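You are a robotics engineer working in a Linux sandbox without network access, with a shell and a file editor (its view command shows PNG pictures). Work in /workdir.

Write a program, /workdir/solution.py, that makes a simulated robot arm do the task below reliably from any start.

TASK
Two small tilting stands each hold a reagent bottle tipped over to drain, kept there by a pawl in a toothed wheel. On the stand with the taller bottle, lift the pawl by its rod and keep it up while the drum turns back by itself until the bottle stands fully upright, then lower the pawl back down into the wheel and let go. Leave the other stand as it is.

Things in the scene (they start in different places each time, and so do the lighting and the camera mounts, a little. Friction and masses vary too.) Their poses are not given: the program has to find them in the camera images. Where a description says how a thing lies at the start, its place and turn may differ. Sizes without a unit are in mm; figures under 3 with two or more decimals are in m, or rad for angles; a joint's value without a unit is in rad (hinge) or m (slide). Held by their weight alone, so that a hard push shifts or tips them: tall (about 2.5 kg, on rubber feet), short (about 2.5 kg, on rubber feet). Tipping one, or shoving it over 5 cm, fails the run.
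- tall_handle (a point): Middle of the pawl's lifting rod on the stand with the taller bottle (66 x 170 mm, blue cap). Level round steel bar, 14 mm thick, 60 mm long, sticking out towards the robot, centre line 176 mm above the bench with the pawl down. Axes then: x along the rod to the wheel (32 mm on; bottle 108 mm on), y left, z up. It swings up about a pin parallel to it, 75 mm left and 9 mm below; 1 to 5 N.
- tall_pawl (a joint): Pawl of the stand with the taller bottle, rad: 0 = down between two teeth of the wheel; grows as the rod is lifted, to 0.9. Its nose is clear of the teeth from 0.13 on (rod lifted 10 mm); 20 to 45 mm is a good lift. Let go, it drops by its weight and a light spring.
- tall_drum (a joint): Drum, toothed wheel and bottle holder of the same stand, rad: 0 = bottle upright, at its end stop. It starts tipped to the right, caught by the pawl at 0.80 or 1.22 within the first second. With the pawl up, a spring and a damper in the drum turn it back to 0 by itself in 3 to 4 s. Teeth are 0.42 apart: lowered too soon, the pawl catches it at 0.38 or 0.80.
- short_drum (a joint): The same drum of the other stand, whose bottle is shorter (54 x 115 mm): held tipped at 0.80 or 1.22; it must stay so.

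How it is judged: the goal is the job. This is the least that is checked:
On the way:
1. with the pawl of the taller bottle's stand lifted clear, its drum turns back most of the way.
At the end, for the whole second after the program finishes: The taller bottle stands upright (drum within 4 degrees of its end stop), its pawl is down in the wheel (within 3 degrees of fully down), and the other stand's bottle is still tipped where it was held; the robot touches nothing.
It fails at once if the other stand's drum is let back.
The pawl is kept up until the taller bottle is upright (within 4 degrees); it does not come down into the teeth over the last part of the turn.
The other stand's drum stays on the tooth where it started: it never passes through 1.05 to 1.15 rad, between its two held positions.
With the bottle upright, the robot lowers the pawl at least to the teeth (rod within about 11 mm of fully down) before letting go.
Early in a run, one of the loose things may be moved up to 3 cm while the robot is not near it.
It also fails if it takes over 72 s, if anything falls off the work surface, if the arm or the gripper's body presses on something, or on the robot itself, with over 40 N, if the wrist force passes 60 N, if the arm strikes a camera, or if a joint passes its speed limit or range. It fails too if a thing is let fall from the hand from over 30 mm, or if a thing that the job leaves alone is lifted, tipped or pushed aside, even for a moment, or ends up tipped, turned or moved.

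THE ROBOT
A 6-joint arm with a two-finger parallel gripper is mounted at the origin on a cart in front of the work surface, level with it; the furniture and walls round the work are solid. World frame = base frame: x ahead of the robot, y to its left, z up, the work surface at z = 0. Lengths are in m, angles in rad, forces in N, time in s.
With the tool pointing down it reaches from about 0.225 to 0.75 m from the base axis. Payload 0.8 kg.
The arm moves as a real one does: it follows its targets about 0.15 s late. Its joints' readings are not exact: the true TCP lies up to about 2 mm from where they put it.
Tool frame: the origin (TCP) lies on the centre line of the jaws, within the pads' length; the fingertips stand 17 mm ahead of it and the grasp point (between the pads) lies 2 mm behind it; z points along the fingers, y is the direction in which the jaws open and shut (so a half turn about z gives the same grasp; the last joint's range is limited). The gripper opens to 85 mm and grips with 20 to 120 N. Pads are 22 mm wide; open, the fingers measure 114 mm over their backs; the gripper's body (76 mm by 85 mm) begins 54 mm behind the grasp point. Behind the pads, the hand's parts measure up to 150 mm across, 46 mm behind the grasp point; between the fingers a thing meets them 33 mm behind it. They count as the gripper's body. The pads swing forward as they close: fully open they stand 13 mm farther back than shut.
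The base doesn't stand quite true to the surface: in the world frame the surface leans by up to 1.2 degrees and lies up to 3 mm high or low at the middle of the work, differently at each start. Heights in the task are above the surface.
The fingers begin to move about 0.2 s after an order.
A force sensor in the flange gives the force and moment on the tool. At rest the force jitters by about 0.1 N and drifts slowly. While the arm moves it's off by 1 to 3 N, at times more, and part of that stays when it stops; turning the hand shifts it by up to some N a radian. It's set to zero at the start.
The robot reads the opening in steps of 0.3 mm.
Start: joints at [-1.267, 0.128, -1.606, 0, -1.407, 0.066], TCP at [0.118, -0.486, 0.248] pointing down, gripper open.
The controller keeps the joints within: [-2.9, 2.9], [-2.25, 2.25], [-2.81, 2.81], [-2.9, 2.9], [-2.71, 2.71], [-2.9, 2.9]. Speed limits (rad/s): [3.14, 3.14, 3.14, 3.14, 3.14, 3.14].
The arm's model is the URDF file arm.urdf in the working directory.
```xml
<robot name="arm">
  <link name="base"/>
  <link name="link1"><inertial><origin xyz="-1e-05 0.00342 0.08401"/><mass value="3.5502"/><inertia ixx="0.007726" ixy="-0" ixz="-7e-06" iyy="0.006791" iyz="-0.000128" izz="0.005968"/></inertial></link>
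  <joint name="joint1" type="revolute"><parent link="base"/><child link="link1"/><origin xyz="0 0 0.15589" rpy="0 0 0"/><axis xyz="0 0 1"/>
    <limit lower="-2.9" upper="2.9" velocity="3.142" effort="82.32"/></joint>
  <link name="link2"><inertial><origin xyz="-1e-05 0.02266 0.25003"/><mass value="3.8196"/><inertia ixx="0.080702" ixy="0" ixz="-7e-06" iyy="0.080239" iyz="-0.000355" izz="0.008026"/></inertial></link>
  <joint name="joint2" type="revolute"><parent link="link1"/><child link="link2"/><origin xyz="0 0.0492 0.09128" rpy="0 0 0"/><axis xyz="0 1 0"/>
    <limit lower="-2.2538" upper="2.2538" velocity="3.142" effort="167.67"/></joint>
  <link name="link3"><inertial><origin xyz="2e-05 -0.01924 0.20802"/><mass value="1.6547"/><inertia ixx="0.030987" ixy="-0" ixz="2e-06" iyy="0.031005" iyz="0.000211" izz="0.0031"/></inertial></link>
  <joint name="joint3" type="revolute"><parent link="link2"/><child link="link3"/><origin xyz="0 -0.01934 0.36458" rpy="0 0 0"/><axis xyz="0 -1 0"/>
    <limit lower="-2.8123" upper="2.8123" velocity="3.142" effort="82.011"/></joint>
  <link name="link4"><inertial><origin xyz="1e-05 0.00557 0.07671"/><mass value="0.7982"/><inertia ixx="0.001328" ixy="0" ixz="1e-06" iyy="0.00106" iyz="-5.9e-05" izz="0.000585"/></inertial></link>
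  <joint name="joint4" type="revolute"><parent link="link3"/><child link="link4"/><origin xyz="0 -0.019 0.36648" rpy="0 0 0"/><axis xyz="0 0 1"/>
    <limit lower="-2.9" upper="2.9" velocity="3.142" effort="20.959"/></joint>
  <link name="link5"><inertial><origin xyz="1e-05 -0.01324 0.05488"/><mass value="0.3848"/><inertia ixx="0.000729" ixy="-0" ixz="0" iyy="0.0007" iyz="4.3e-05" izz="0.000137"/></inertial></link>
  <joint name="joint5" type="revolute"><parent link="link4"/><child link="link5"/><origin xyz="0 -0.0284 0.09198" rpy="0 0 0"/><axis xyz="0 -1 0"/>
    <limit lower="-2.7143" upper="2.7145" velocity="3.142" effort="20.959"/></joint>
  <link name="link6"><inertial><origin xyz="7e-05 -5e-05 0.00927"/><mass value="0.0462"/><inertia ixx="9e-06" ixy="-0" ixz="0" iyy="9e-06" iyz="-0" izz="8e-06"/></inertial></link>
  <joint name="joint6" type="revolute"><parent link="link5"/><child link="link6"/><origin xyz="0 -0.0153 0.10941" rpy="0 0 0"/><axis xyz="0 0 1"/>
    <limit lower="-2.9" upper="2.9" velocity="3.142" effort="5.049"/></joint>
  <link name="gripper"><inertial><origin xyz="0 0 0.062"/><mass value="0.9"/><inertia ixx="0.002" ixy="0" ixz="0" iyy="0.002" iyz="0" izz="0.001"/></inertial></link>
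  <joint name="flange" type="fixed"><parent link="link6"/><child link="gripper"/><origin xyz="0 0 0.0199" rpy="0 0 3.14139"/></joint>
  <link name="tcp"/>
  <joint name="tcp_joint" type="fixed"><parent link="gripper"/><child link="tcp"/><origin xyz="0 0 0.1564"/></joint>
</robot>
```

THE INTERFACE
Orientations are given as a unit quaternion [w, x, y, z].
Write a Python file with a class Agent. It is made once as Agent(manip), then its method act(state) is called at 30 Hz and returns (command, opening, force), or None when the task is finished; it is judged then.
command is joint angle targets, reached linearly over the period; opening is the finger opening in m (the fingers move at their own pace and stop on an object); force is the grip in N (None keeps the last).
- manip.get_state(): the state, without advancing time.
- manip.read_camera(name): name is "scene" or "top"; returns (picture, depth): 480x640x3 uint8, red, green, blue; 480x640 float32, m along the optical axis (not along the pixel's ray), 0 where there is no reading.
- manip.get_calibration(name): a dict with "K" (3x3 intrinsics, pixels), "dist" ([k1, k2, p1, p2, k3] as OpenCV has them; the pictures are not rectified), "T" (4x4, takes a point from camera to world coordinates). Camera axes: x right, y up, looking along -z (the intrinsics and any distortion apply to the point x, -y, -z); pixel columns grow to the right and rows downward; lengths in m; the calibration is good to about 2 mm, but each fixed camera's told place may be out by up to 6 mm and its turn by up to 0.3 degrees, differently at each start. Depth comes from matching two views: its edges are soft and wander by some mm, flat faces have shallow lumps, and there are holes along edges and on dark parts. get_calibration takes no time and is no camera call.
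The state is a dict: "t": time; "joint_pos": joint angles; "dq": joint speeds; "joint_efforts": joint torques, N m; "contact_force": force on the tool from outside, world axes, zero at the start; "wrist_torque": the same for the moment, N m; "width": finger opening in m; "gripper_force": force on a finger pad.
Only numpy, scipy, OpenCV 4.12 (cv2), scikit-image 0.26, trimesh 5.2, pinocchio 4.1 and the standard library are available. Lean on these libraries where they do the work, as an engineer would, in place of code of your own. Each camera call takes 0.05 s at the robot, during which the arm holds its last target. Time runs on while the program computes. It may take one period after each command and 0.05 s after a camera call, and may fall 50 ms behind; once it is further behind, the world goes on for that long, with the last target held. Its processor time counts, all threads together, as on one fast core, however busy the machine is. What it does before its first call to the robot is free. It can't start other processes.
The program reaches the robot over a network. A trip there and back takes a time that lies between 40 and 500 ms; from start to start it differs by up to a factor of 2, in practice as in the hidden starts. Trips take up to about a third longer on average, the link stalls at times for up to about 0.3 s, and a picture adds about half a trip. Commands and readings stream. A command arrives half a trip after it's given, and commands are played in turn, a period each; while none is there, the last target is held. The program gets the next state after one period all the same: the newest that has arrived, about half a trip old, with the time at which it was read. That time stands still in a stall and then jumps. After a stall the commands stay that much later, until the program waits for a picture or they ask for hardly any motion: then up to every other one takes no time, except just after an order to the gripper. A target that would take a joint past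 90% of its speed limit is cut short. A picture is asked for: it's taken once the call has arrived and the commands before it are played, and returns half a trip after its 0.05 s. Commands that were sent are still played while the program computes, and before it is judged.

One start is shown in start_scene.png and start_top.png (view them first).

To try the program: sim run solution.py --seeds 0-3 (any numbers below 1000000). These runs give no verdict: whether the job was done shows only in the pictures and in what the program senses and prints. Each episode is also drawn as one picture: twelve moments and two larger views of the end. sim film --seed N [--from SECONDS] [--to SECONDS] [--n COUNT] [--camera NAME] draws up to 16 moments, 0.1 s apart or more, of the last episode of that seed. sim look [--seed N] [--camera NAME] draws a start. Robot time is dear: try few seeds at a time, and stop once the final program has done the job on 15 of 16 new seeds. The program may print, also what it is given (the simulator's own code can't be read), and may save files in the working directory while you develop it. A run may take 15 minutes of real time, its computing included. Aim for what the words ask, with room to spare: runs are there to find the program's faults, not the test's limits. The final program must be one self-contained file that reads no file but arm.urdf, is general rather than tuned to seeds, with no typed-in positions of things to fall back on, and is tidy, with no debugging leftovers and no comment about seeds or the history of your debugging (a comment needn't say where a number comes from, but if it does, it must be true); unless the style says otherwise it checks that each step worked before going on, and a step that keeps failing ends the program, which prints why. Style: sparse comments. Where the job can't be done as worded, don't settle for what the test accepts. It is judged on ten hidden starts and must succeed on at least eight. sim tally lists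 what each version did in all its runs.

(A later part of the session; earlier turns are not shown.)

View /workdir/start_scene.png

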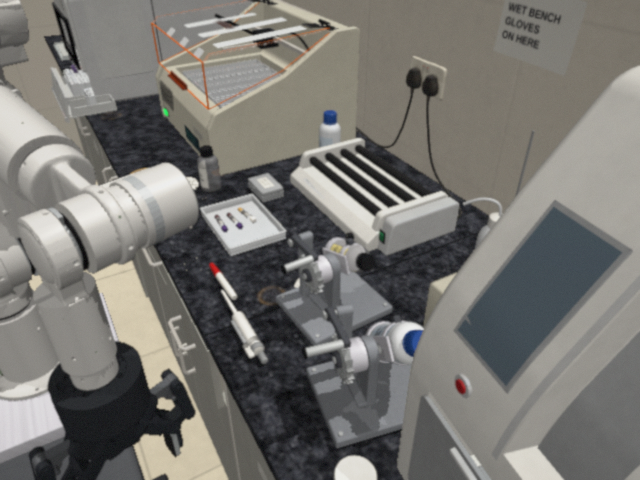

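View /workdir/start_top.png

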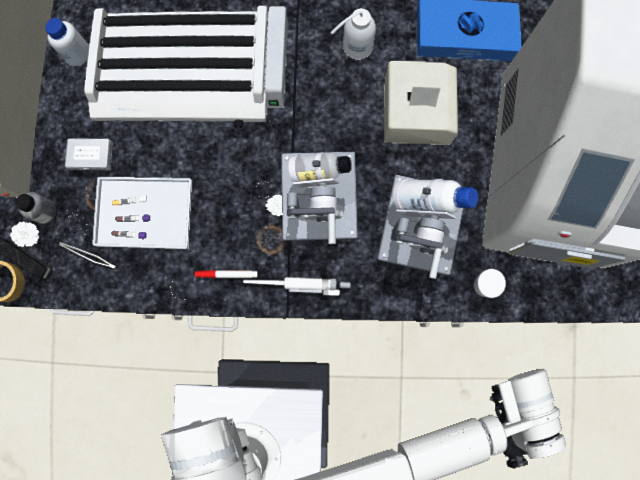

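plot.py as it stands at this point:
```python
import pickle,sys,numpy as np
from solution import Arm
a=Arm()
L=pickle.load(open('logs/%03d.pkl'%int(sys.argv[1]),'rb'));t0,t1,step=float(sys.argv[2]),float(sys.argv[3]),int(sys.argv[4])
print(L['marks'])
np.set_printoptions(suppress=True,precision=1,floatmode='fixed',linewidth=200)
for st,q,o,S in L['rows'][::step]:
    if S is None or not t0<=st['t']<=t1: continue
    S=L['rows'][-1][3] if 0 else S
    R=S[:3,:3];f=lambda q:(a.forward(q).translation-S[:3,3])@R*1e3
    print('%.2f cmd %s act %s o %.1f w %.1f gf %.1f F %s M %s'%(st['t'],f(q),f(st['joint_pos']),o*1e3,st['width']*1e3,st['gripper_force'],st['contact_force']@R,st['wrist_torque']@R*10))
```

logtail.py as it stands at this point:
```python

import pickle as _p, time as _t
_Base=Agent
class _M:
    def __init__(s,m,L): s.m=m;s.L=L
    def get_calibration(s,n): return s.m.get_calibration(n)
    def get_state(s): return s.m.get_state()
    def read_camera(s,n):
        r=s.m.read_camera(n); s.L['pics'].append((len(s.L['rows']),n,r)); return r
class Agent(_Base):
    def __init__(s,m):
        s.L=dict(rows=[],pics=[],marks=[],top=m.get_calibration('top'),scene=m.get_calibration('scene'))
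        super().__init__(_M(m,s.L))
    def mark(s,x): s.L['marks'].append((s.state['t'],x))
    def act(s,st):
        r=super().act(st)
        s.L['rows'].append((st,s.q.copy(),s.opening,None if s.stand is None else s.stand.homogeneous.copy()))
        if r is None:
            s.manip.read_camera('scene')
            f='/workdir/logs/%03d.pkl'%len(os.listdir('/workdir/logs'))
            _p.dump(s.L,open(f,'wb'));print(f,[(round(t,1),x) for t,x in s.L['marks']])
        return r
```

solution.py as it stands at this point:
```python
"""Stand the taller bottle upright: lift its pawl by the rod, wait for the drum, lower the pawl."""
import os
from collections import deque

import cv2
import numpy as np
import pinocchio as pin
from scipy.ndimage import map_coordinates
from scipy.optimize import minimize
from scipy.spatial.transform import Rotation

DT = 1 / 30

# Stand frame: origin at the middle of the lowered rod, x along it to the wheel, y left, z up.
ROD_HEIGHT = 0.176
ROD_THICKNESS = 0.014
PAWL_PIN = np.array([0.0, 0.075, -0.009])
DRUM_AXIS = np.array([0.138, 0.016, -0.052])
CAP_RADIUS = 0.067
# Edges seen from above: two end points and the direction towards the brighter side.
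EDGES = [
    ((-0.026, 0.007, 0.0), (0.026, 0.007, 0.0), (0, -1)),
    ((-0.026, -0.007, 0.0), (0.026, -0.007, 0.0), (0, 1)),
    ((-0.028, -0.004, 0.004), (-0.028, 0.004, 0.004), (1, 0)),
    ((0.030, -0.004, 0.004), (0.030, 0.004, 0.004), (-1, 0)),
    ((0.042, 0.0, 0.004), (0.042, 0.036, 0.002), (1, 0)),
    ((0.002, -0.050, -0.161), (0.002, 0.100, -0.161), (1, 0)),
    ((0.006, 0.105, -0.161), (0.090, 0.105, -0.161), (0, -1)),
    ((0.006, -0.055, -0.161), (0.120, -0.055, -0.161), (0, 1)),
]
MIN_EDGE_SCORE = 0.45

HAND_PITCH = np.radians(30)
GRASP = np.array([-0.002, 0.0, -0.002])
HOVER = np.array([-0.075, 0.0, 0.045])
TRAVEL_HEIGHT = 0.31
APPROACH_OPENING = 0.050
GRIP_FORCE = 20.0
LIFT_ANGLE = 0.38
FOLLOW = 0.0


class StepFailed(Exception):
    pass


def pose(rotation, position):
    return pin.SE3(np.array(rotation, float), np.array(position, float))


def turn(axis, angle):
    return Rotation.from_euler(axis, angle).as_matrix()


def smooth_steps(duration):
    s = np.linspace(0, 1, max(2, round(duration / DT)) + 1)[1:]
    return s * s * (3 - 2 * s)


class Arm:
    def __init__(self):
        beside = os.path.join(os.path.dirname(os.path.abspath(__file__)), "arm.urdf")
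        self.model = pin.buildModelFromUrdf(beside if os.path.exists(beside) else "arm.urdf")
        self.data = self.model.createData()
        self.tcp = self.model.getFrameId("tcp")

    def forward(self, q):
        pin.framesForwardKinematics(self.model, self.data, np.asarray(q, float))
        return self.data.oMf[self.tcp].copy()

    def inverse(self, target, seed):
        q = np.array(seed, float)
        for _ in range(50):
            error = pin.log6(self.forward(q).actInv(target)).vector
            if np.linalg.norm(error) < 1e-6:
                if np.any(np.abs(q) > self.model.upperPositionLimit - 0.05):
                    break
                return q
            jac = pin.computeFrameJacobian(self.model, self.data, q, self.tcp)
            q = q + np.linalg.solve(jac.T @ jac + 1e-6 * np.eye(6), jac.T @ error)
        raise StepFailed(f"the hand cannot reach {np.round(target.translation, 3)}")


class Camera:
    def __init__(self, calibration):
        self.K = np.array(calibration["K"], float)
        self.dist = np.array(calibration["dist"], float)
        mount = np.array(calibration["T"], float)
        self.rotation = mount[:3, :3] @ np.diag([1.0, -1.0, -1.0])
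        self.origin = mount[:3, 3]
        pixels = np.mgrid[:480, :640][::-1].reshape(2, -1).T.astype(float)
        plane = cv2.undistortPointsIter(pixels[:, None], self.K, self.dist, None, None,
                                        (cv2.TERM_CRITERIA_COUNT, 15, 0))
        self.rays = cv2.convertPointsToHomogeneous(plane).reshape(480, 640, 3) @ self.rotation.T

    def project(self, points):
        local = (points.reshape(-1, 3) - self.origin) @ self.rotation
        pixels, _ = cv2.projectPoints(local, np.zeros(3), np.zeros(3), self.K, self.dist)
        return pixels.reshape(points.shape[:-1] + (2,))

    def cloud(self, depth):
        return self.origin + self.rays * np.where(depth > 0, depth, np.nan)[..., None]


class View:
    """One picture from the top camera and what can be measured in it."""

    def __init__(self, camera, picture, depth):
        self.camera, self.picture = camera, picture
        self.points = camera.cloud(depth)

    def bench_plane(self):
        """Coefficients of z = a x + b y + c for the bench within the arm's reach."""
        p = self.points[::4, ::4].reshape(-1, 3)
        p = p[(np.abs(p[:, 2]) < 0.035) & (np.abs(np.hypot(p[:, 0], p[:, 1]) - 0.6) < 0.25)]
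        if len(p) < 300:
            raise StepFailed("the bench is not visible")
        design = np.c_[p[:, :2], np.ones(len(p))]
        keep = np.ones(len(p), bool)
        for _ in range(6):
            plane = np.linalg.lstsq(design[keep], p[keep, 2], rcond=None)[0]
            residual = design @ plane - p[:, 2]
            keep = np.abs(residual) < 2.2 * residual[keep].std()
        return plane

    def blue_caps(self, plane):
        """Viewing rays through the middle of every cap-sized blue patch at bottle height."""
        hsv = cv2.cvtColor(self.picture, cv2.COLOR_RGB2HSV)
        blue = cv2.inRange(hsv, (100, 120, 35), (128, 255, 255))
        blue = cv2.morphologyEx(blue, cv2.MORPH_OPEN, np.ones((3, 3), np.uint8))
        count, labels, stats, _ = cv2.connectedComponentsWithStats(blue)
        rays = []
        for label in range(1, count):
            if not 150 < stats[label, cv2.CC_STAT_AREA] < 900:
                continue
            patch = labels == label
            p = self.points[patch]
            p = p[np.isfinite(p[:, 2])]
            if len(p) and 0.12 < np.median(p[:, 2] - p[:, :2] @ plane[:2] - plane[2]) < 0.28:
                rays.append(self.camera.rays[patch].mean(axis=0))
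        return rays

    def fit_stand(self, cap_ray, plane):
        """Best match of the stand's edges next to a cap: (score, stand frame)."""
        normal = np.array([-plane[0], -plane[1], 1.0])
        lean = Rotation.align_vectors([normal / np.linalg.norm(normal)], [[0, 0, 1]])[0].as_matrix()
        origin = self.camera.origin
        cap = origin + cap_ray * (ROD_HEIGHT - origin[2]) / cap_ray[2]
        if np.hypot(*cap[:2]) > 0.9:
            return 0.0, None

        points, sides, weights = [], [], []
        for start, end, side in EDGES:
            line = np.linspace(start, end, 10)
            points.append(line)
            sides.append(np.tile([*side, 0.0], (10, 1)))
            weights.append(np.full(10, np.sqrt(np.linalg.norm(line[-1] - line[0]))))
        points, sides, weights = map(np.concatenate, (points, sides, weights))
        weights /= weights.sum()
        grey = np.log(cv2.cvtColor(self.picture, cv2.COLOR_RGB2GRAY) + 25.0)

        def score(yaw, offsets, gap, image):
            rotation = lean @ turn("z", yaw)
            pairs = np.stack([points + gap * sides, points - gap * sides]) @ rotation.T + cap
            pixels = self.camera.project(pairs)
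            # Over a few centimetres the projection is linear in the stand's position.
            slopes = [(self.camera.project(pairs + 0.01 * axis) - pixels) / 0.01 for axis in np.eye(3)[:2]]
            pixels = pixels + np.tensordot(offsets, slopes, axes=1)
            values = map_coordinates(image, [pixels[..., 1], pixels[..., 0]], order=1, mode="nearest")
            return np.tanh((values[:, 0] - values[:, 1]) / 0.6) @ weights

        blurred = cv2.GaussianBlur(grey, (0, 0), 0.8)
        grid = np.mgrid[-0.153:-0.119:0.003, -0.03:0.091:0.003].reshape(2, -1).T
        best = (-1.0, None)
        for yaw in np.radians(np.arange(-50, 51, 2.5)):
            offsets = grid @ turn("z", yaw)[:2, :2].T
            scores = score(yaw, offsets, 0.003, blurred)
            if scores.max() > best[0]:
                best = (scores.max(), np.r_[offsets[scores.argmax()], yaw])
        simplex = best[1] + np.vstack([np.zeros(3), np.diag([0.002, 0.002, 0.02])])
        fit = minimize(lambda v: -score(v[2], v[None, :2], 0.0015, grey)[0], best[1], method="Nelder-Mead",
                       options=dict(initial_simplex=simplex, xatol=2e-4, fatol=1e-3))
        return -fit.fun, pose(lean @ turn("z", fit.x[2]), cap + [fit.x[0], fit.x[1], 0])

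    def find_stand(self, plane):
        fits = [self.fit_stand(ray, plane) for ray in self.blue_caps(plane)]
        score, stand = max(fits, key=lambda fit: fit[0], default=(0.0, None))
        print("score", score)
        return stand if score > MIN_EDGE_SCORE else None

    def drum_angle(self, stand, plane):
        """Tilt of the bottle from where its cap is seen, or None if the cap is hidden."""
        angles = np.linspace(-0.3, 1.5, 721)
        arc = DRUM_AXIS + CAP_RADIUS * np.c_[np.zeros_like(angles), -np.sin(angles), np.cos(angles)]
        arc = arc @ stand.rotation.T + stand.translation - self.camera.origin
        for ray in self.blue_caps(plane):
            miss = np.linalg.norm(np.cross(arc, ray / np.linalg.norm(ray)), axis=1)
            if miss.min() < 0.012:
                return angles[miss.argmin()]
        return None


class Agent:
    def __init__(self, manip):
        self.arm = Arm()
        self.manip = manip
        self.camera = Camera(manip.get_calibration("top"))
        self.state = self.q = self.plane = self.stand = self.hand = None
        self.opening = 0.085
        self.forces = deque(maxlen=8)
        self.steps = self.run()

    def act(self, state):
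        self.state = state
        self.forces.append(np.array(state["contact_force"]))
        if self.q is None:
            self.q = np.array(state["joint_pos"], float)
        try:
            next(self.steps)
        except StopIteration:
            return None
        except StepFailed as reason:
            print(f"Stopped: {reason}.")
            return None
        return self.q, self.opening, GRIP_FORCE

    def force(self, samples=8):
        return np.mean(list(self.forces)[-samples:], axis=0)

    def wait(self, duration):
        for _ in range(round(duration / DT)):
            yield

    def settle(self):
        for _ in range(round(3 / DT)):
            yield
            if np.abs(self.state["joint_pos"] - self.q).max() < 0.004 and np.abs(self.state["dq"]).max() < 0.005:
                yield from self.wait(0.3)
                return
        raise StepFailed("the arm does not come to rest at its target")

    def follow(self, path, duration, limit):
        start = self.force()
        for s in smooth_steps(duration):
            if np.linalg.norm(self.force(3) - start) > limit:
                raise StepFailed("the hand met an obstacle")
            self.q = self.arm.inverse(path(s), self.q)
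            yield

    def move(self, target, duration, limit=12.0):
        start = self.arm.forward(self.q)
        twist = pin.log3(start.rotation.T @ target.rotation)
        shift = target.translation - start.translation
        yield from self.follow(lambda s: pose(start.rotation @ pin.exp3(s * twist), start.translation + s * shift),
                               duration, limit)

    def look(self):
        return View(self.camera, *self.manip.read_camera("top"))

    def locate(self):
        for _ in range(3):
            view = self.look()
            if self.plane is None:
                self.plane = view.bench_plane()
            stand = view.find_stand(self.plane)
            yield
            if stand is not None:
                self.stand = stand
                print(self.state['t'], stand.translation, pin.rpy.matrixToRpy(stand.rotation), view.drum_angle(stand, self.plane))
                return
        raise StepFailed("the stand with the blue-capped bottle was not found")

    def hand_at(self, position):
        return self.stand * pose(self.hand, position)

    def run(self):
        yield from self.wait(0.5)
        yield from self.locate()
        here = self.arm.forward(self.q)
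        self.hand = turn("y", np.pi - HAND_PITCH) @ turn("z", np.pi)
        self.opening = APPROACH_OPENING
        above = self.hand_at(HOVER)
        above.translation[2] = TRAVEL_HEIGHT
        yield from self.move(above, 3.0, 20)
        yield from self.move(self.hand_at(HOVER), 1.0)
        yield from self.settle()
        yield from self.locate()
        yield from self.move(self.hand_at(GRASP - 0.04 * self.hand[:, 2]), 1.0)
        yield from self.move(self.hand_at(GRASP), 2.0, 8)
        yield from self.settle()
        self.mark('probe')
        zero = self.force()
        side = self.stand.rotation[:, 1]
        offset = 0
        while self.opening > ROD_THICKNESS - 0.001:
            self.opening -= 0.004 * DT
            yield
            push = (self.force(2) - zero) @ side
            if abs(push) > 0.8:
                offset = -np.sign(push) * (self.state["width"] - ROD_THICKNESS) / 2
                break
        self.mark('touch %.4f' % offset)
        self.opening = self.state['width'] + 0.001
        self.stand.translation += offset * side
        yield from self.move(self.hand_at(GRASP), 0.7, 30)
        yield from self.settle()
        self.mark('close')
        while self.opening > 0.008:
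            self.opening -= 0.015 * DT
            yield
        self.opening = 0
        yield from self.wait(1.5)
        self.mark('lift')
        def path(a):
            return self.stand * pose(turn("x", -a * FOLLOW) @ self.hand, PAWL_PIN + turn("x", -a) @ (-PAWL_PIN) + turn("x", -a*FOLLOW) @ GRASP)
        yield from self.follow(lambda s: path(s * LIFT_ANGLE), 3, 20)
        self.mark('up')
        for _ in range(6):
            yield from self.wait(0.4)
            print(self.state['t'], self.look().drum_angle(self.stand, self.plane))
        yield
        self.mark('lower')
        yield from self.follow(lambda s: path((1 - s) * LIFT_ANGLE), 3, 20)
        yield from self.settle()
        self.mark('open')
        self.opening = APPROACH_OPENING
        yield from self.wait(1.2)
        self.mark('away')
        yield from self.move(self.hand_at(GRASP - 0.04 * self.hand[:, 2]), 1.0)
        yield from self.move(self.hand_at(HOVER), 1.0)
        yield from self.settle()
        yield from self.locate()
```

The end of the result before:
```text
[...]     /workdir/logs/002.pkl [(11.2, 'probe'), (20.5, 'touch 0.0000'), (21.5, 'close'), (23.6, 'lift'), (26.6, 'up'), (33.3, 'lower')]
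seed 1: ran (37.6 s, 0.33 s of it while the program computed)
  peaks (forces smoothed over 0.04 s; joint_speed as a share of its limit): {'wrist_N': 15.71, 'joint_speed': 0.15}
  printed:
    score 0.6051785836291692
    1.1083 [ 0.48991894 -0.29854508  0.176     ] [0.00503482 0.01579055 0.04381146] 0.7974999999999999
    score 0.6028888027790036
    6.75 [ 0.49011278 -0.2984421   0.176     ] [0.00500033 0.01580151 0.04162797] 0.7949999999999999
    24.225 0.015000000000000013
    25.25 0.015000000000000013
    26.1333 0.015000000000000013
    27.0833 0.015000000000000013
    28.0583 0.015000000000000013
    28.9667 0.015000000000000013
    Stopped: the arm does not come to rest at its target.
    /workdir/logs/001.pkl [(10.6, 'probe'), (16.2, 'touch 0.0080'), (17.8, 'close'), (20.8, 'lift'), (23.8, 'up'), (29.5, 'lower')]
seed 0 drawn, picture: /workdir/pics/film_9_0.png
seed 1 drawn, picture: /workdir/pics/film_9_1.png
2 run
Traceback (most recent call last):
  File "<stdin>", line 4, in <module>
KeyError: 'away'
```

```bash
cd /workdir; python3 plot.py 1 15.5 18 3;python3 plot.py 1 18 40 10; python3 plot.py 2 23 40 10; python3 - <<'E'
import pickle
for n in (1,2):
  L=pickle.load(open('logs/%03d.pkl'%n,'rb'))
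  for st,q,o,S in L['rows'][-3:]: print((st['joint_pos']-q).round(4),st['dq'].round(4))
E
```

```text
[(10.55, 'probe'), (16.1917, 'touch 0.0080'), (17.7833, 'close'), (20.8333, 'lift'), (23.825, 'up'), (29.5, 'lower')]
15.53 cmd [-2.0  0.0 -2.0] act [-2.0 -0.0 -2.0] o 30.1 w 32.6 gf 0.0 F [0.0 7.2 2.1] M [-0.4  2.8  1.2]
15.62 cmd [-2.0  0.0 -2.0] act [-2.0 -0.0 -2.1] o 29.7 w 32.4 gf 0.0 F [0.2 7.1 1.9] M [-0.3  2.9  1.1]
15.73 cmd [-2.0  0.0 -2.0] act [-2.0  0.0 -2.1] o 29.3 w 31.9 gf 0.0 F [0.1 7.3 2.0] M [-0.3  2.9  1.2]
15.82 cmd [-2.0  0.0 -2.0] act [-2.0  0.0 -2.0] o 28.9 w 31.6 gf 0.0 F [-0.0  7.4  2.0] M [-0.3  2.9  1.2]
15.90 cmd [-2.0  0.0 -2.0] act [-2.0 -0.0 -2.1] o 28.5 w 31.1 gf 0.0 F [0.0 7.2 2.1] M [-0.3  2.9  1.2]
16.00 cmd [-2.0  0.0 -2.0] act [-2.0 -0.0 -2.0] o 28.1 w 30.8 gf 0.0 F [-0.1  7.1  2.0] M [-0.4  2.8  1.2]
16.06 cmd [-2.0  0.0 -2.0] act [-2.0 -0.0 -2.1] o 27.7 w 30.6 gf 0.0 F [-0.0  7.0  1.9] M [-0.4  2.9  1.1]
16.19 cmd [-2.0 -8.0 -2.0] act [-2.0 -8.2 -2.1] o 31.1 w 30.1 gf 0.5 F [-1.0  5.8  2.2] M [-2.0  3.9  0.2]
16.31 cmd [-2.0 -7.3 -2.0] act [-1.9 -8.3 -1.9] o 31.1 w 29.6 gf 1.3 F [-2.3  4.9  2.1] M [-4.2  5.8 -1.1]
16.40 cmd [-2.0 -6.0 -2.0] act [-1.9 -8.4 -1.9] o 31.1 w 29.3 gf 1.4 F [-2.6  4.1  2.2] M [-4.8  6.0 -1.5]
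16.47 cmd [-2.0 -4.3 -2.0] act [-1.9 -8.5 -1.9] o 31.1 w 29.0 gf 1.6 F [-2.9  3.8  2.2] M [-5.4  6.5 -1.8]
16.57 cmd [-2.0 -2.6 -2.0] act [-2.0 -8.7 -1.8] o 31.1 w 28.5 gf 1.9 F [-3.3  3.4  2.0] M [-6.2  6.8 -2.2]
16.73 cmd [-2.0 -1.1 -2.0] act [-2.0 -8.9 -1.8] o 31.1 w 28.0 gf 2.3 F [-3.5  2.8  2.3] M [-7.3  6.8 -2.8]
16.83 cmd [-2.0 -0.2 -2.0] act [-2.0 -9.1 -1.8] o 31.1 w 27.5 gf 2.4 F [-3.7  2.4  1.9] M [-7.7  7.2 -3.1]
16.93 cmd [-2.0 -0.0 -2.0] act [-1.4 -7.7 -1.8] o 31.1 w 31.1 gf 0.7 F [-0.8  6.6  2.3] M [-2.0  3.3  0.3]
17.03 cmd [-2.0 -0.0 -2.0] act [-1.5 -7.2 -1.5] o 31.1 w 31.1 gf 3.2 F [-0.0  0.5  1.3] M [-9.9  2.9 -3.9]
17.13 cmd [-2.0 -0.0 -2.0] act [-1.7 -5.9 -1.4] o 31.1 w 31.1 gf 3.2 F [-1.0  1.4  1.3] M [-9.9  3.6 -4.1]
17.21 cmd [-2.0 -0.0 -2.0] act [-1.9 -4.8 -1.4] o 31.1 w 31.1 gf 3.3 F [-1.2  1.6  0.8] M [-10.2   4.3  -4.5]
17.31 cmd [-2.0 -0.0 -2.0] act [-2.0 -3.6 -1.4] o 31.1 w 31.1 gf 3.4 F [-0.9  0.2  0.6] M [-10.5   4.7  -5.0]
17.41 cmd [-2.0 -0.0 -2.0] act [-2.1 -2.8 -1.4] o 31.1 w 31.1 gf 3.5 F [-1.3  0.1  0.6] M [-10.5   4.9  -5.3]
17.52 cmd [-2.0 -0.0 -2.0] act [-2.1 -2.5 -1.4] o 31.1 w 31.1 gf 3.5 F [-0.9  0.1  0.9] M [-10.7   4.9  -5.4]
17.62 cmd [-2.0 -0.0 -2.0] act [-2.1 -2.5 -1.4] o 31.1 w 31.1 gf 3.5 F [-1.1  0.3  0.9] M [-10.7   4.9  -5.4]
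17.72 cmd [-2.0 -0.0 -2.0] act [-2.1 -2.5 -1.4] o 31.1 w 31.1 gf 3.5 F [-1.0  0.3  0.9] M [-10.6   4.9  -5.4]
17.84 cmd [-2.0 -0.0 -2.0] act [-2.1 -2.5 -1.4] o 30.1 w 31.1 gf 3.5 F [-1.1  0.4  0.9] M [-10.7   4.7  -5.3]
17.93 cmd [-2.0 -0.0 -2.0] act [-2.1 -2.5 -1.4] o 28.6 w 31.1 gf 3.5 F [-1.1  0.2  1.0] M [-10.6   4.8  -5.3]
18.00 cmd [-2.0 -0.0 -2.0] act [-2.1 -2.5 -1.5] o 27.1 w 31.1 gf 3.5 F [-1.0  0.4  1.1] M [-10.6   4.7  -5.3]
[(10.55, 'probe'), (16.1917, 'touch 0.0080'), (17.7833, 'close'), (20.8333, 'lift'), (23.825, 'up'), (29.5, 'lower')]
18.20 cmd [-2.0 -0.0 -2.0] act [-2.1 -2.5 -1.4] o 24.1 w 31.1 gf 3.5 F [-1.0  0.3  1.0] M [-10.6   4.7  -5.3]
18.57 cmd [-2.0 -0.0 -2.0] act [-2.3 -2.9 -1.3] o 19.1 w 27.5 gf 4.5 F [-5.2 -2.2  2.8] M [-14.2   8.3  -8.0]
18.89 cmd [-2.0 -0.0 -2.0] act [-2.4 -3.3 -1.0] o 14.1 w 22.6 gf 4.8 F [-5.9 -2.5  5.2] M [-15.1   8.1  -8.5]
19.23 cmd [-2.0 -0.0 -2.0] act [-2.4 -4.2 -0.2] o 9.1 w 17.5 gf 5.8 F [-7.0 -5.3  7.7] M [-18.5   7.9 -10.5]
19.48 cmd [-2.0 -0.0 -2.0] act [-2.4 -4.8  0.3] o 0.0 w 13.9 gf 6.2 F [-7.9 -4.6  9.1] M [-17.8   7.6 -10.1]
19.81 cmd [-2.0 -0.0 -2.0] act [-2.4 -4.9  0.3] o 0.0 w 13.4 gf 19.9 F [-7.8 -4.9  8.6] M [-18.4   8.0 -11.4]
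20.23 cmd [-2.0 -0.0 -2.0] act [-2.4 -4.9  0.4] o 0.0 w 13.4 gf 19.9 F [-7.7 -4.5  8.7] M [-18.5   8.0 -11.4]
20.57 cmd [-2.0 -0.0 -2.0] act [-2.5 -4.9  0.3] o 0.0 w 13.4 gf 19.9 F [-7.8 -4.8  8.4] M [-18.4   8.0 -11.4]
20.86 cmd [-2.0  0.0 -2.0] act [-2.5 -4.9  0.3] o 0.0 w 13.4 gf 19.9 F [-7.8 -4.9  8.3] M [-18.5   8.1 -11.5]
21.21 cmd [-2.0  0.2 -0.6] act [-2.5 -4.9  0.3] o 0.0 w 13.4 gf 19.9 F [-7.7 -4.8  8.7] M [-18.4   8.0 -11.5]
21.57 cmd [-2.0  0.6  2.3] act [-2.5 -4.8  0.4] o 0.0 w 13.4 gf 19.6 F [-6.7 -3.9  6.4] M [-17.1   8.5 -10.4]
21.86 cmd [-2.0  1.4  6.2] act [-2.6 -4.1  1.0] o 0.0 w 13.4 gf 19.4 F [-3.1 -1.9  3.9] M [-15.9   5.2  -9.4]
22.19 cmd [-2.0  2.6 10.6] act [-3.2 -2.1  1.9] o 0.0 w 13.4 gf 23.4 F [-2.7 -0.1 -1.8] M [-13.6   7.8 -10.4]
22.56 cmd [-2.0  4.1 15.1] act [-3.2 -0.9  6.1] o 0.0 w 13.4 gf 23.4 F [-2.3 -0.3 -0.3] M [-13.7   7.0  -9.8]
22.89 cmd [-2.0  5.8 19.2] act [-3.2 -0.2 11.2] o 0.0 w 13.4 gf 23.0 F [-3.0 -0.1  1.3] M [-14.3   7.4  -9.9]
23.24 cmd [-2.0  7.3 22.5] act [-3.1  1.3 16.1] o 0.0 w 13.4 gf 22.8 F [-3.5 -0.9  1.7] M [-14.1   7.4 -10.0]
23.55 cmd [-2.0  8.4 24.6] act [-3.1  2.7 19.9] o 0.0 w 13.4 gf 22.7 F [-3.7 -0.4  1.8] M [-14.5   6.9 -10.1]
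23.86 cmd [-2.0  8.7 25.2] act [-3.0  3.9 22.8] o 0.0 w 13.4 gf 22.6 F [-3.9 -1.1  2.5] M [-14.2   6.9 -10.1]
24.19 cmd [-2.0  8.7 25.2] act [-2.9  4.9 24.8] o 0.0 w 13.4 gf 22.6 F [-3.9 -1.0  2.2] M [-15.1   6.3 -10.3]
25.16 cmd [-2.0  8.7 25.2] act [-3.0  5.0 25.3] o 0.0 w 13.4 gf 22.5 F [-4.3 -0.9  2.5] M [-14.7   6.7 -10.3]
26.01 cmd [-2.0  8.7 25.2] act [-2.9  5.0 25.3] o 0.0 w 13.4 gf 22.5 F [-4.4 -0.7  2.5] M [-14.8   6.6 -10.2]
26.80 cmd [-2.0  8.7 25.2] act [-2.9  5.0 25.3] o 0.0 w 13.4 gf 22.5 F [-4.5 -1.0  2.7] M [-14.8   6.7 -10.2]
27.66 cmd [-2.0  8.7 25.2] act [-3.0  5.0 25.3] o 0.0 w 13.4 gf 22.5 F [-4.5 -1.0  2.3] M [-14.8   6.6 -10.3]
28.58 cmd [-2.0  8.7 25.2] act [-2.9  5.0 25.3] o 0.0 w 13.4 gf 22.5 F [-4.1 -1.0  2.3] M [-14.8   6.8 -10.3]
28.93 cmd [-2.0  8.7 25.2] act [-2.9  5.0 25.3] o 0.0 w 13.4 gf 22.5 F [-4.1 -1.0  2.6] M [-14.8   6.7 -10.3]
29.78 cmd [-2.0  8.3 24.5] act [-2.9  5.0 25.3] o 0.0 w 13.4 gf 22.5 F [-4.1 -0.9  2.5] M [-14.8   6.7 -10.2]
30.09 cmd [-2.0  7.2 22.2] act [-2.9  5.0 25.3] o 0.0 w 13.4 gf 22.5 F [-4.3 -0.9  2.5] M [-14.7   6.7 -10.3]
30.45 cmd [-2.0  5.6 18.9] act [-2.9  4.8 24.5] o 0.0 w 13.4 gf 23.1 F [-4.5 -0.1  3.5] M [-14.2   8.2 -10.3]
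30.77 cmd [-2.0  4.0 14.7] act [-2.9  3.1 22.2] o 0.0 w 13.4 gf 22.8 F [-7.8 -0.4  5.7] M [-12.7  10.6 -10.2]
31.11 cmd [-2.0  2.5 10.2] act [-3.0  1.4 19.9] o 0.0 w 13.4 gf 22.6 F [-9.5 -0.6  7.4] M [-11.0  13.6 -10.2]
31.41 cmd [-2.0  1.3  5.8] act [-3.1 -0.1 15.8] o 0.0 w 13.4 gf 22.7 F [-9.2 -1.3  7.6] M [-11.2  13.4  -9.9]
31.74 cmd [-2.0  0.6  1.9] act [-3.1 -1.3 11.0] o 0.0 w 13.4 gf 23.0 F [-9.4 -1.0  5.8] M [-11.4  13.5  -9.6]
32.10 cmd [-2.0  0.1 -0.8] act [-3.2 -2.4  6.2] o 0.0 w 13.4 gf 23.1 F [-8.8 -1.1  4.5] M [-11.7  13.5  -9.8]
32.42 cmd [-2.0  0.0 -2.0] act [-3.2 -2.9  2.6] o 0.0 w 13.4 gf 23.2 F [-8.9 -0.2  5.5] M [-11.1  13.7  -9.6]
32.75 cmd [-2.0  0.0 -2.0] act [-3.2 -3.2  0.2] o 0.0 w 13.4 gf 23.3 F [-9.3 -1.3  5.5] M [-11.2  13.6  -9.7]
33.12 cmd [-2.0  0.0 -2.0] act [-3.2 -3.5 -0.4] o 0.0 w 13.4 gf 23.4 F [-9.3 -1.3  5.4] M [-12.2  13.6 -10.1]
33.37 cmd [-2.0  0.0 -2.0] act [-3.2 -3.6 -0.3] o 0.0 w 13.4 gf 23.4 F [-9.3 -1.5  5.5] M [-12.2  13.6 -10.1]
33.70 cmd [-2.0  0.0 -2.0] act [-3.2 -3.6 -0.3] o 0.0 w 13.4 gf 23.4 F [-9.4 -1.3  5.4] M [-12.2  13.6 -10.1]
34.11 cmd [-2.0  0.0 -2.0] act [-3.2 -3.5 -0.3] o 0.0 w 13.4 gf 23.4 F [-9.4 -1.3  5.2] M [-12.2  13.6 -10.1]
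34.43 cmd [-2.0  0.0 -2.0] act [-3.2 -3.6 -0.3] o 0.0 w 13.4 gf 23.4 F [-9.2 -1.5  5.5] M [-12.2  13.6 -10.1]
34.77 cmd [-2.0  0.0 -2.0] act [-3.2 -3.6 -0.3] o 0.0 w 13.4 gf 23.4 F [-9.2 -1.3  5.5] M [-12.2  13.6 -10.1]
35.06 cmd [-2.0  0.0 -2.0] act [-3.2 -3.5 -0.3] o 0.0 w 13.4 gf 23.4 F [-9.3 -1.5  5.4] M [-12.2  13.6 -10.1]
35.43 cmd [-2.0  0.0 -2.0] act [-3.2 -3.5 -0.3] o 0.0 w 13.4 gf 23.4 F [-9.4 -1.5  5.6] M [-12.2  13.5 -10.1]
[(11.2167, 'probe'), (20.4917, 'touch 0.0000'), (21.5167, 'close'), (23.6083, 'lift'), (26.625, 'up'), (33.3083, 'lower')]
23.25 cmd [-2.0  0.0 -2.0] act [-2.0  0.0 -2.0] o 0.0 w 13.4 gf 19.7 F [-12.2  -3.0  -2.0] M [-0.9  7.9  2.6]
23.61 cmd [-2.0  0.0 -2.0] act [-2.0  0.0 -2.0] o 0.0 w 13.4 gf 19.7 F [-12.2  -3.0  -2.0] M [-0.9  8.0  2.6]
23.92 cmd [-2.0  0.1 -0.8] act [-2.0  0.0 -2.0] o 0.0 w 13.4 gf 19.7 F [-12.3  -3.1  -2.0] M [-0.9  7.9  2.6]
24.27 cmd [-2.0  0.6  1.9] act [-2.0  0.0 -2.0] o 0.0 w 13.4 gf 19.7 F [-12.3  -3.0  -2.0] M [-1.0  8.0  2.6]
24.62 cmd [-2.0  1.3  5.8] act [-2.1  0.1 -2.0] o 0.0 w 13.4 gf 19.7 F [-10.8  -4.1  -3.2] M [-3.0  7.0  1.6]
24.89 cmd [-2.0  2.5 10.2] act [-2.2  0.4 -0.4] o 0.0 w 13.4 gf 19.5 F [-9.4 -5.6 -7.7] M [-6.4  7.9  0.2]
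25.29 cmd [-2.0  4.0 14.7] act [-2.2  1.1  4.3] o 0.0 w 13.4 gf 19.6 F [-9.8 -6.3 -7.8] M [-7.2  9.6 -0.1]
25.62 cmd [-2.0  5.6 18.9] act [-2.1  1.9  8.8] o 0.0 w 13.4 gf 19.7 F [-11.2  -6.7  -6.4] M [-7.3 10.3 -0.2]
25.78 cmd [-2.0  7.2 22.2] act [-2.1  2.5 11.0] o 0.0 w 13.4 gf 19.7 F [-11.3  -6.4  -5.7] M [-7.7 10.4 -0.5]
26.26 cmd [-2.0  8.3 24.5] act [-2.1  4.5 17.4] o 0.0 w 13.4 gf 19.6 F [-12.9  -8.6  -6.2] M [-10.4  12.0  -2.1]
26.62 cmd [-2.0  8.7 25.2] act [-2.1  6.1 21.6] o 0.0 w 13.4 gf 19.6 F [-13.7  -9.2  -5.7] M [-11.0  12.2  -2.5]
26.92 cmd [-2.0  8.7 25.2] act [-2.2  7.4 23.9] o 0.0 w 13.4 gf 19.5 F [-13.3  -8.9  -5.9] M [-10.9  12.4  -2.6]
28.02 cmd [-2.0  8.7 25.2] act [-2.2  8.1 25.5] o 0.0 w 13.4 gf 19.5 F [-12.6  -8.8  -5.7] M [-10.8  12.2  -2.7]
29.08 cmd [-2.0  8.7 25.2] act [-2.2  8.0 25.5] o 0.0 w 13.4 gf 19.5 F [-12.7  -8.7  -5.4] M [-10.8  12.1  -2.6]
30.15 cmd [-2.0  8.7 25.2] act [-2.2  8.1 25.5] o 0.0 w 13.4 gf 19.5 F [-12.8  -8.8  -5.5] M [-10.8  12.1  -2.7]
31.27 cmd [-2.0  8.7 25.2] act [-2.2  8.1 25.5] o 0.0 w 13.4 gf 19.5 F [-12.6  -8.9  -5.5] M [-10.9  12.1  -2.6]
31.57 cmd [-2.0  8.7 25.2] act [-2.2  8.1 25.5] o 0.0 w 13.4 gf 19.5 F [-12.8  -8.9  -5.4] M [-10.8  12.1  -2.7]
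32.59 cmd [-2.0  8.7 25.2] act [-2.2  8.1 25.5] o 0.0 w 13.4 gf 19.5 F [-12.8  -8.9  -5.3] M [-10.8  12.1  -2.6]
33.57 cmd [-2.0  8.4 24.6] act [-2.2  8.1 25.5] o 0.0 w 13.4 gf 19.5 F [-12.5  -8.7  -5.3] M [-10.8  12.1  -2.6]
33.82 cmd [-2.0  7.3 22.5] act [-2.2  8.1 25.5] o 0.0 w 13.4 gf 19.5 F [-12.6  -8.9  -5.3] M [-10.8  12.0  -2.6]
34.23 cmd [-2.0  5.8 19.2] act [-2.2  8.0 25.3] o 0.0 w 13.4 gf 19.5 F [-13.6  -9.3  -4.8] M [-10.9  12.5  -3.0]
34.51 cmd [-2.0  4.1 15.1] act [-2.1  7.2 23.7] o 0.0 w 13.4 gf 19.7 F [-15.6  -8.4  -1.9] M [-8.1 13.2 -2.2]
34.89 cmd [-2.0  2.6 10.6] act [-1.9  6.1 21.4] o 0.0 w 13.4 gf 20.1 F [-17.8  -5.9  -0.4] M [-3.4 14.5 -0.4]
35.21 cmd [-2.0  1.4  6.2] act [-2.0  4.7 17.7] o 0.0 w 13.4 gf 20.2 F [-18.0  -5.9  -1.0] M [-3.2 14.8  0.1]
35.54 cmd [-2.0  0.6  2.3] act [-1.9  3.3 13.1] o 0.0 w 13.4 gf 20.3 F [-18.3  -6.5  -1.1] M [-3.2 15.0  0.3]
35.84 cmd [-2.0  0.2 -0.6] act [-1.9  2.2  9.1] o 0.0 w 13.4 gf 20.5 F [-18.5  -5.4  -1.3] M [-2.9 15.0  0.6]
36.21 cmd [-2.0  0.0 -2.0] act [-1.9  1.2  4.6] o 0.0 w 13.4 gf 20.7 F [-17.5  -6.2  -1.2] M [-2.6 14.4  0.4]
36.56 cmd [-2.0  0.0 -2.0] act [-1.9  0.8  1.4] o 0.0 w 13.4 gf 20.7 F [-17.3  -5.9  -1.6] M [-2.8 14.7  0.4]
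36.87 cmd [-2.0  0.0 -2.0] act [-1.9  0.5 -0.1] o 0.0 w 13.4 gf 20.7 F [-17.5  -5.8  -1.6] M [-3.0 14.6  0.5]
37.23 cmd [-2.0  0.0 -2.0] act [-1.9  0.5 -0.3] o 0.0 w 13.4 gf 20.8 F [-17.3  -5.8  -1.6] M [-3.0 14.6  0.4]
37.50 cmd [-2.0  0.0 -2.0] act [-1.9  0.5 -0.3] o 0.0 w 13.4 gf 20.8 F [-17.2  -6.0  -1.5] M [-2.9 14.7  0.3]
37.82 cmd [-2.0  0.0 -2.0] act [-1.9  0.5 -0.3] o 0.0 w 13.4 gf 20.8 F [-17.3  -5.9  -1.5] M [-2.9 14.6  0.4]
38.22 cmd [-2.0  0.0 -2.0] act [-1.9  0.5 -0.3] o 0.0 w 13.4 gf 20.8 F [-17.4  -6.0  -1.5] M [-3.0 14.7  0.3]
38.55 cmd [-2.0  0.0 -2.0] act [-1.9  0.5 -0.3] o 0.0 w 13.4 gf 20.8 F [-17.2  -5.8  -1.5] M [-3.0 14.7  0.4]
38.81 cmd [-2.0  0.0 -2.0] act [-1.9  0.5 -0.3] o 0.0 w 13.4 gf 20.8 F [-17.4  -5.8  -1.5] M [-3.0 14.6  0.3]
39.21 cmd [-2.0  0.0 -2.0] act [-1.9  0.5 -0.3] o 0.0 w 13.4 gf 20.8 F [-17.3  -5.8  -1.4] M [-3.0 14.6  0.3]
[-0.0037 -0.0017  0.0015 -0.0061  0.0016  0.0026] [-0.0003  0.     -0.0002  0.0003  0.0002 -0.0005]
[-0.0037 -0.0017  0.0016 -0.0061  0.0016  0.0026] [-0.0001 -0.0001  0.0004  0.0002  0.0004 -0.0003]
[-0.0037 -0.0017  0.0015 -0.0061  0.0016  0.0026] [ 0.0003 -0.0003  0.      0.0006 -0.0007 -0.    ]
[ 0.0011 -0.0025  0.0019 -0.0021 -0.0044  0.0016] [ 0.0002  0.0001  0.0002  0.0001  0.0004 -0.0004]
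[ 0.0011 -0.0025  0.002  -0.0022 -0.0044  0.0016] [-0.0001  0.0002  0.0005 -0.      0.0008 -0.0006]
[ 0.0011 -0.0024  0.002  -0.0022 -0.0043  0.0016] [ 0.0002  0.0004  0.0003 -0.0001  0.0004 -0.0008]
```

```bash
cd /workdir; python3 - <<'E'
s=open('solution.py').read()
a=s.index('HAND_PITCH =');b=s.index('class StepFailed')
s=s[:a]+'''UPRIGHT = 0.09

# The hand leans back towards the robot so that the top camera keeps the bottle in view.
HAND = Rotation.from_euler("YZ", [150, 180], degrees=True).as_matrix()
GRASP = np.array([-0.006, 0.0, -0.002])
ENTRY = GRASP - 0.045 * HAND[:, 2]
HOVER = np.array([-0.080, 0.0, 0.045])
TRAVEL_HEIGHT = 0.31
LIFT_ANGLE = 0.35

WIDE_OPENING = 0.060
GRIP_FORCE = 20.0
TOUCH_FORCE = 0.8
TOUCH_SPEED = 0.0035
LAST_RETRY_TIME = 30.0


'''+s[b:]
s=s.replace('MIN_EDGE_SCORE = 0.45\n\nUPRIGHT','MIN_EDGE_SCORE = 0.45\nUPRIGHT')
s=s.replace('        print("score", score)\n','')
s=s[:s.index('class Agent')]+'''class Agent:
    """The job is a generator that yields once per control period."""

    def __init__(self, manip):
        self.arm = Arm()
        self.manip = manip
        self.camera = Camera(manip.get_calibration("top"))
        self.state = self.q = self.plane = self.stand = None
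        self.opening = WIDE_OPENING
        self.forces = deque(maxlen=8)
        self.steps = self.run()

    def act(self, state):
        if self.state is None:
            self.q = np.array(state["joint_pos"], float)
        if self.state is None or state["t"] > self.state["t"]:
            self.forces.append(np.array(state["contact_force"]))
        self.state = state
        try:
            next(self.steps)
        except StopIteration:
            return None
        except StepFailed as reason:
            print(f"Stopped: {reason}.")
            return None
        return self.q, self.opening, GRIP_FORCE

    def force(self, samples=8):
        return np.mean(list(self.forces)[-samples:], axis=0)

    def measured_position(self):
        return self.arm.forward(self.state["joint_pos"]).translation

    def hand_pose(self, position, roll=0.0, pivot=np.zeros(3)):
        """The hand at a place in the stand frame, then swung about a line parallel to the rod."""
        swing = turn("x", -roll)
        return self.stand * pose(swing @ HAND, pivot + swing @ (position - pivot))

    def wait(self, duration):
        for _ in range(round(duration / DT)):
            yield

    def wait_until(self, condition, timeout, complaint):
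        for _ in range(round(timeout / DT)):
            yield
            if condition():
                return
        raise StepFailed(complaint)

    def settle(self):
        def at_rest():
            error = np.abs(self.state["joint_pos"] - self.q).max()
            return error < 0.015 and np.abs(self.state["dq"]).max() < 0.005

        yield from self.wait(0.5)
        yield from self.wait_until(at_rest, 3.0, "the arm does not come to rest at its target")
        yield from self.wait(0.3)

    def follow(self, path, duration, force_limit):
        before = self.force()
        for s in smooth_steps(duration):
            if np.linalg.norm(self.force(3) - before) > force_limit:
                raise StepFailed("the hand met unexpected resistance")
            self.q = self.arm.inverse(path(s), self.q)
            yield

    def move(self, target, duration, force_limit=15.0):
        start = self.arm.forward(self.q)
        twist = pin.log3(start.rotation.T @ target.rotation)
        shift = target.translation - start.translation
        yield from self.follow(lambda s: pose(start.rotation @ pin.exp3(s * twist), start.translation + s * shift),
                               duration, force_limit)

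    def look(self):
        return View(self.camera, *self.manip.read_camera("top"))

    def locate(self):
        for _ in range(3):
            view = self.look()
            if self.plane is None:
                self.plane = view.bench_plane()
            stand = view.find_stand(self.plane)
            yield
            if stand is not None:
                self.stand = stand
                return
        raise StepFailed("the stand with the blue-capped bottle was not found")

    def travel(self):
        above = self.hand_pose(HOVER)
        above.translation[2] = TRAVEL_HEIGHT
        # Turning the hand this far shifts the force reading by over 10 N.
        yield from self.move(above, 2.8, force_limit=30.0)

    def hover(self):
        """Wait next to the rod until a fresh picture agrees with the last one."""
        for _ in range(3):
            yield from self.move(self.hand_pose(HOVER), 1.0)
            yield from self.settle()
            expected = self.stand.translation.copy()
            yield from self.locate()
            if np.linalg.norm(self.stand.translation - expected) < 0.006:
                return
        raise StepFailed("the stand is not seen in the same place twice")

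    def touch(self, roll, start_opening):
        """Close slowly until a pad meets the rod; return its offset along the jaws from where it was expected."""
        jaws = self.stand.rotation @ turn("x", -roll)[:, 1]
        centre = (self.measured_position() - self.stand.translation) @ jaws
        before = self.force()
        self.opening = start_opening
        while self.opening > ROD_THICKNESS / 2:
            self.opening -= TOUCH_SPEED * DT
            yield
            push = (self.force(2) - before) @ jaws
            gap = max(self.state["width"] - ROD_THICKNESS, 0.0) / 2
            if abs(push) > TOUCH_FORCE or (gap < 0.0003 and self.state["gripper_force"] > 1.0):
                self.opening = self.state["width"] + 0.008
                return centre + np.sign(push) * gap
        raise StepFailed("the rod is not between the fingers")

    def centre_on_rod(self):
        """Two touches at different hand angles give the rod's side position and its height."""
        yield from self.move(self.hand_pose(ENTRY, LIFT_ANGLE), 1.4)
        yield from self.move(self.hand_pose(GRASP, LIFT_ANGLE), 2.0, force_limit=7.0)
        yield from self.settle()
        offset = yield from self.touch(LIFT_ANGLE, 0.044)
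        self.stand.translation += self.stand.rotation @ [0.0, offset / np.cos(LIFT_ANGLE), 0.0]

        self.opening = max(self.opening, 0.030)
        yield from self.move(self.hand_pose(GRASP), 1.6)
        yield from self.settle()
        offset = yield from self.touch(0.0, 0.024)
        rise = np.clip(offset / np.tan(LIFT_ANGLE), -0.010, 0.010)
        self.stand.translation += self.stand.rotation @ [0.0, offset, rise]
        yield from self.move(self.hand_pose(GRASP), 0.8)

    def holding(self):
        return abs(self.state["width"] - ROD_THICKNESS) < 0.003 and self.state["gripper_force"] > 0.6 * GRIP_FORCE

    def grip(self):
        yield from self.wait(0.3)
        before = self.force()
        while self.opening > ROD_THICKNESS / 2:
            self.opening -= 0.015 * DT
            yield
        self.opening = 0.0
        yield from self.wait_until(self.holding, 2.5, "the fingers did not close on the rod")
        yield from self.wait(0.3)
        if np.linalg.norm(self.force() - before) > 10.0:
            raise StepFailed("the grip pushes the stand aside")

    def let_go(self):
        self.opening = WIDE_OPENING
        yield from self.wait_until(lambda: self.state["width"] > WIDE_OPENING - 0.005, 3.0, "the fingers do not open")
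        yield from self.move(self.hand_pose(ENTRY), 1.0, force_limit=40.0)

    def take_rod(self):
        while True:
            yield from self.hover()
            try:
                yield from self.centre_on_rod()
                yield from self.grip()
                return
            except StepFailed as reason:
                yield from self.let_go()
                if self.state["t"] > LAST_RETRY_TIME:
                    raise
                print(f"Trying again: {reason}.")

    def swing_pawl(self, start, end):
        yield from self.follow(lambda s: self.hand_pose(GRASP, start + s * (end - start), PAWL_PIN), 2.5, 20.0)
        yield from self.settle()
        if not self.holding():
            raise StepFailed("the rod slipped out of the fingers")

    def watch_drum(self):
        """True once the bottle is seen upright and at rest in three pictures in a row."""
        angles = deque(maxlen=3)
        deadline = self.state["t"] + 10.0
        while self.state["t"] < deadline:
            yield from self.wait(0.4)
            angle = self.look().drum_angle(self.stand_as_seen, self.plane)
            if angle is not None:
                angles.append(angle)
                if len(angles) == 3 and np.abs(angles).max() < UPRIGHT and np.ptp(angles) < 0.02:
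                    return True
        return False

    def run(self):
        yield from self.wait(0.5)
        yield from self.locate()
        yield from self.travel()
        yield from self.take_rod()

        down = self.measured_position()
        yield from self.swing_pawl(0.0, LIFT_ANGLE)
        upright = yield from self.watch_drum()
        yield from self.swing_pawl(LIFT_ANGLE, 0.0)
        seated = self.measured_position()[2] - down[2] < 0.002

        yield from self.let_go()
        yield from self.move(self.hand_pose(HOVER), 1.0)
        yield from self.settle()
        if not upright:
            raise StepFailed("the bottle was not seen to come upright")
        if not seated:
            raise StepFailed("the pawl did not go all the way down")
        angle = self.look().drum_angle(self.stand_as_seen, self.plane)
        if angle is None or abs(angle) > UPRIGHT:
            raise StepFailed("the bottle is not seen upright after letting go")
        print("Done: the bottle is upright and the pawl is down.")
'''
s=s.replace('self.state = self.q = self.plane = self.stand = None','self.state = self.q = self.plane = self.stand = self.stand_as_seen = None')
s=s.replace('''                self.stand = stand
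''','''                self.stand, self.stand_as_seen = stand, stand.copy()
''')
s=s.replace('''        print(score)''','')
open('solution.py','w').write(s)
t=open('logtail.py').read()
t=t.replace("    def mark(s,x)","""    def touch(s,*a):
        s.mark('probe'); r=yield from super().touch(*a); s.mark('touch %.1f'%(r*1e3)); return r
    def grip(s):
        s.mark('grip'); yield from super().grip()
    def swing_pawl(s,a,b):
        f=lambda:(s.force()@s.stand.rotation); f0=f()
        s.mark('swing'); yield from super().swing_pawl(a,b); s.mark('dF %s'%(f()-f0).round(1))
    def mark(s,x)""")
t+='''
_fs=View.fit_stand;_da=View.drum_angle
def _f(s,*a):
    r=_fs(s,*a)
    if r[1] is not None: print('fit %.2f'%r[0],r[1].translation.round(4),pin.rpy.matrixToRpy(r[1].rotation).round(3),_da(s,r[1],a[1]))
    return r
def _d(s,*a):
    r=_da(s,*a);print('%.3f'%(9 if r is None else r),end=' ');return r
View.fit_stand=_f;View.drum_angle=_d
'''
open('logtail.py','w').write(t)
E
python3 -c "
from solution import *
print(np.allclose(HAND,turn('y',np.pi-np.radians(30))@turn('z',np.pi)))"
cat solution.py logtail.py > dev.py; sim run dev.py --seeds 0-2
```

```text
True
seed 0: ran (46.66 s, 0.59 s of it while the program computed)
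  peaks (forces smoothed over 0.04 s; joint_speed as a share of its limit): {'wrist_N': 6.34, 'joint_speed': 0.19}
  printed:
    fit 0.70 [ 0.4566 -0.1478  0.176 ] [ 0.012 -0.     0.343] 1.17
    fit 0.70 [ 0.4566 -0.1478  0.176 ] [ 0.012 -0.     0.343] 1.1675
    -0.005 -0.005 -0.005 -0.005 Done: the bottle is upright and the pawl is down.
    /workdir/logs/005.pkl [(11.7, 'probe'), (20.5, 'touch -1.1'), (23.1, 'probe'), (26.3, 'touch 0.9'), (27.1, 'grip'), (29.0, 'swing'), (32.7, 'dF [-4.4 -3.7 -1.6]'), (35.4, 'swing'), (39.6, 'dF [1.1 4.8 4. ]')]
seed 1: ran (38.47 s, 0.31 s of it while the program computed)
  peaks (forces smoothed over 0.04 s; joint_speed as a share of its limit): {'wrist_N': 9.28, 'joint_speed': 0.16}
  printed:
    fit 0.61 [ 0.4899 -0.2986  0.176 ] [0.005 0.016 0.044] 0.8
    fit 0.61 [ 0.4901 -0.2985  0.176 ] [0.005 0.016 0.042] 0.7925
    -0.015 -0.015 -0.015 -0.010 Done: the bottle is upright and the pawl is down.
    /workdir/logs/003.pkl [(10.9, 'probe'), (15.6, 'touch -7.7'), (18.2, 'probe'), (19.5, 'touch -3.5'), (20.4, 'grip'), (22.5, 'swing'), (26.0, 'dF [ -1.1 -10.   -4.1]'), (28.3, 'swing'), (32.3, 'dF [-0.9 10.7  3. ]')]
seed 2: ran (46.76 s, 0.54 s of it while the program computed)
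  peaks (forces smoothed over 0.04 s; joint_speed as a share of its limit): {'wrist_N': 6.63, 'joint_speed': 0.24}
  printed:
    fit 0.67 [ 0.44  -0.059  0.176] [ 0.017 -0.    -0.027] 0.7925
    fit 0.67 [ 0.4401 -0.0588  0.176 ] [ 0.017 -0.    -0.029] 0.7925
    -0.010 -0.010 -0.008 -0.010 Done: the bottle is upright and the pawl is down.
    /workdir/logs/004.pkl [(11.8, 'probe'), (19.5, 'touch -2.9'), (22.2, 'probe'), (25.8, 'touch 0.1'), (26.7, 'grip'), (28.7, 'swing'), (32.4, 'dF [-4.7 -1.8 -1.6]'), (35.2, 'swing'), (39.6, 'dF [-0.1 -0.5  3.7]')]
seed 0 drawn, picture: /workdir/pics/film_12_0.png
seed 1 drawn, picture: /workdir/pics/film_12_1.png
seed 2 drawn, picture: /workdir/pics/film_12_2.png
3 run
```

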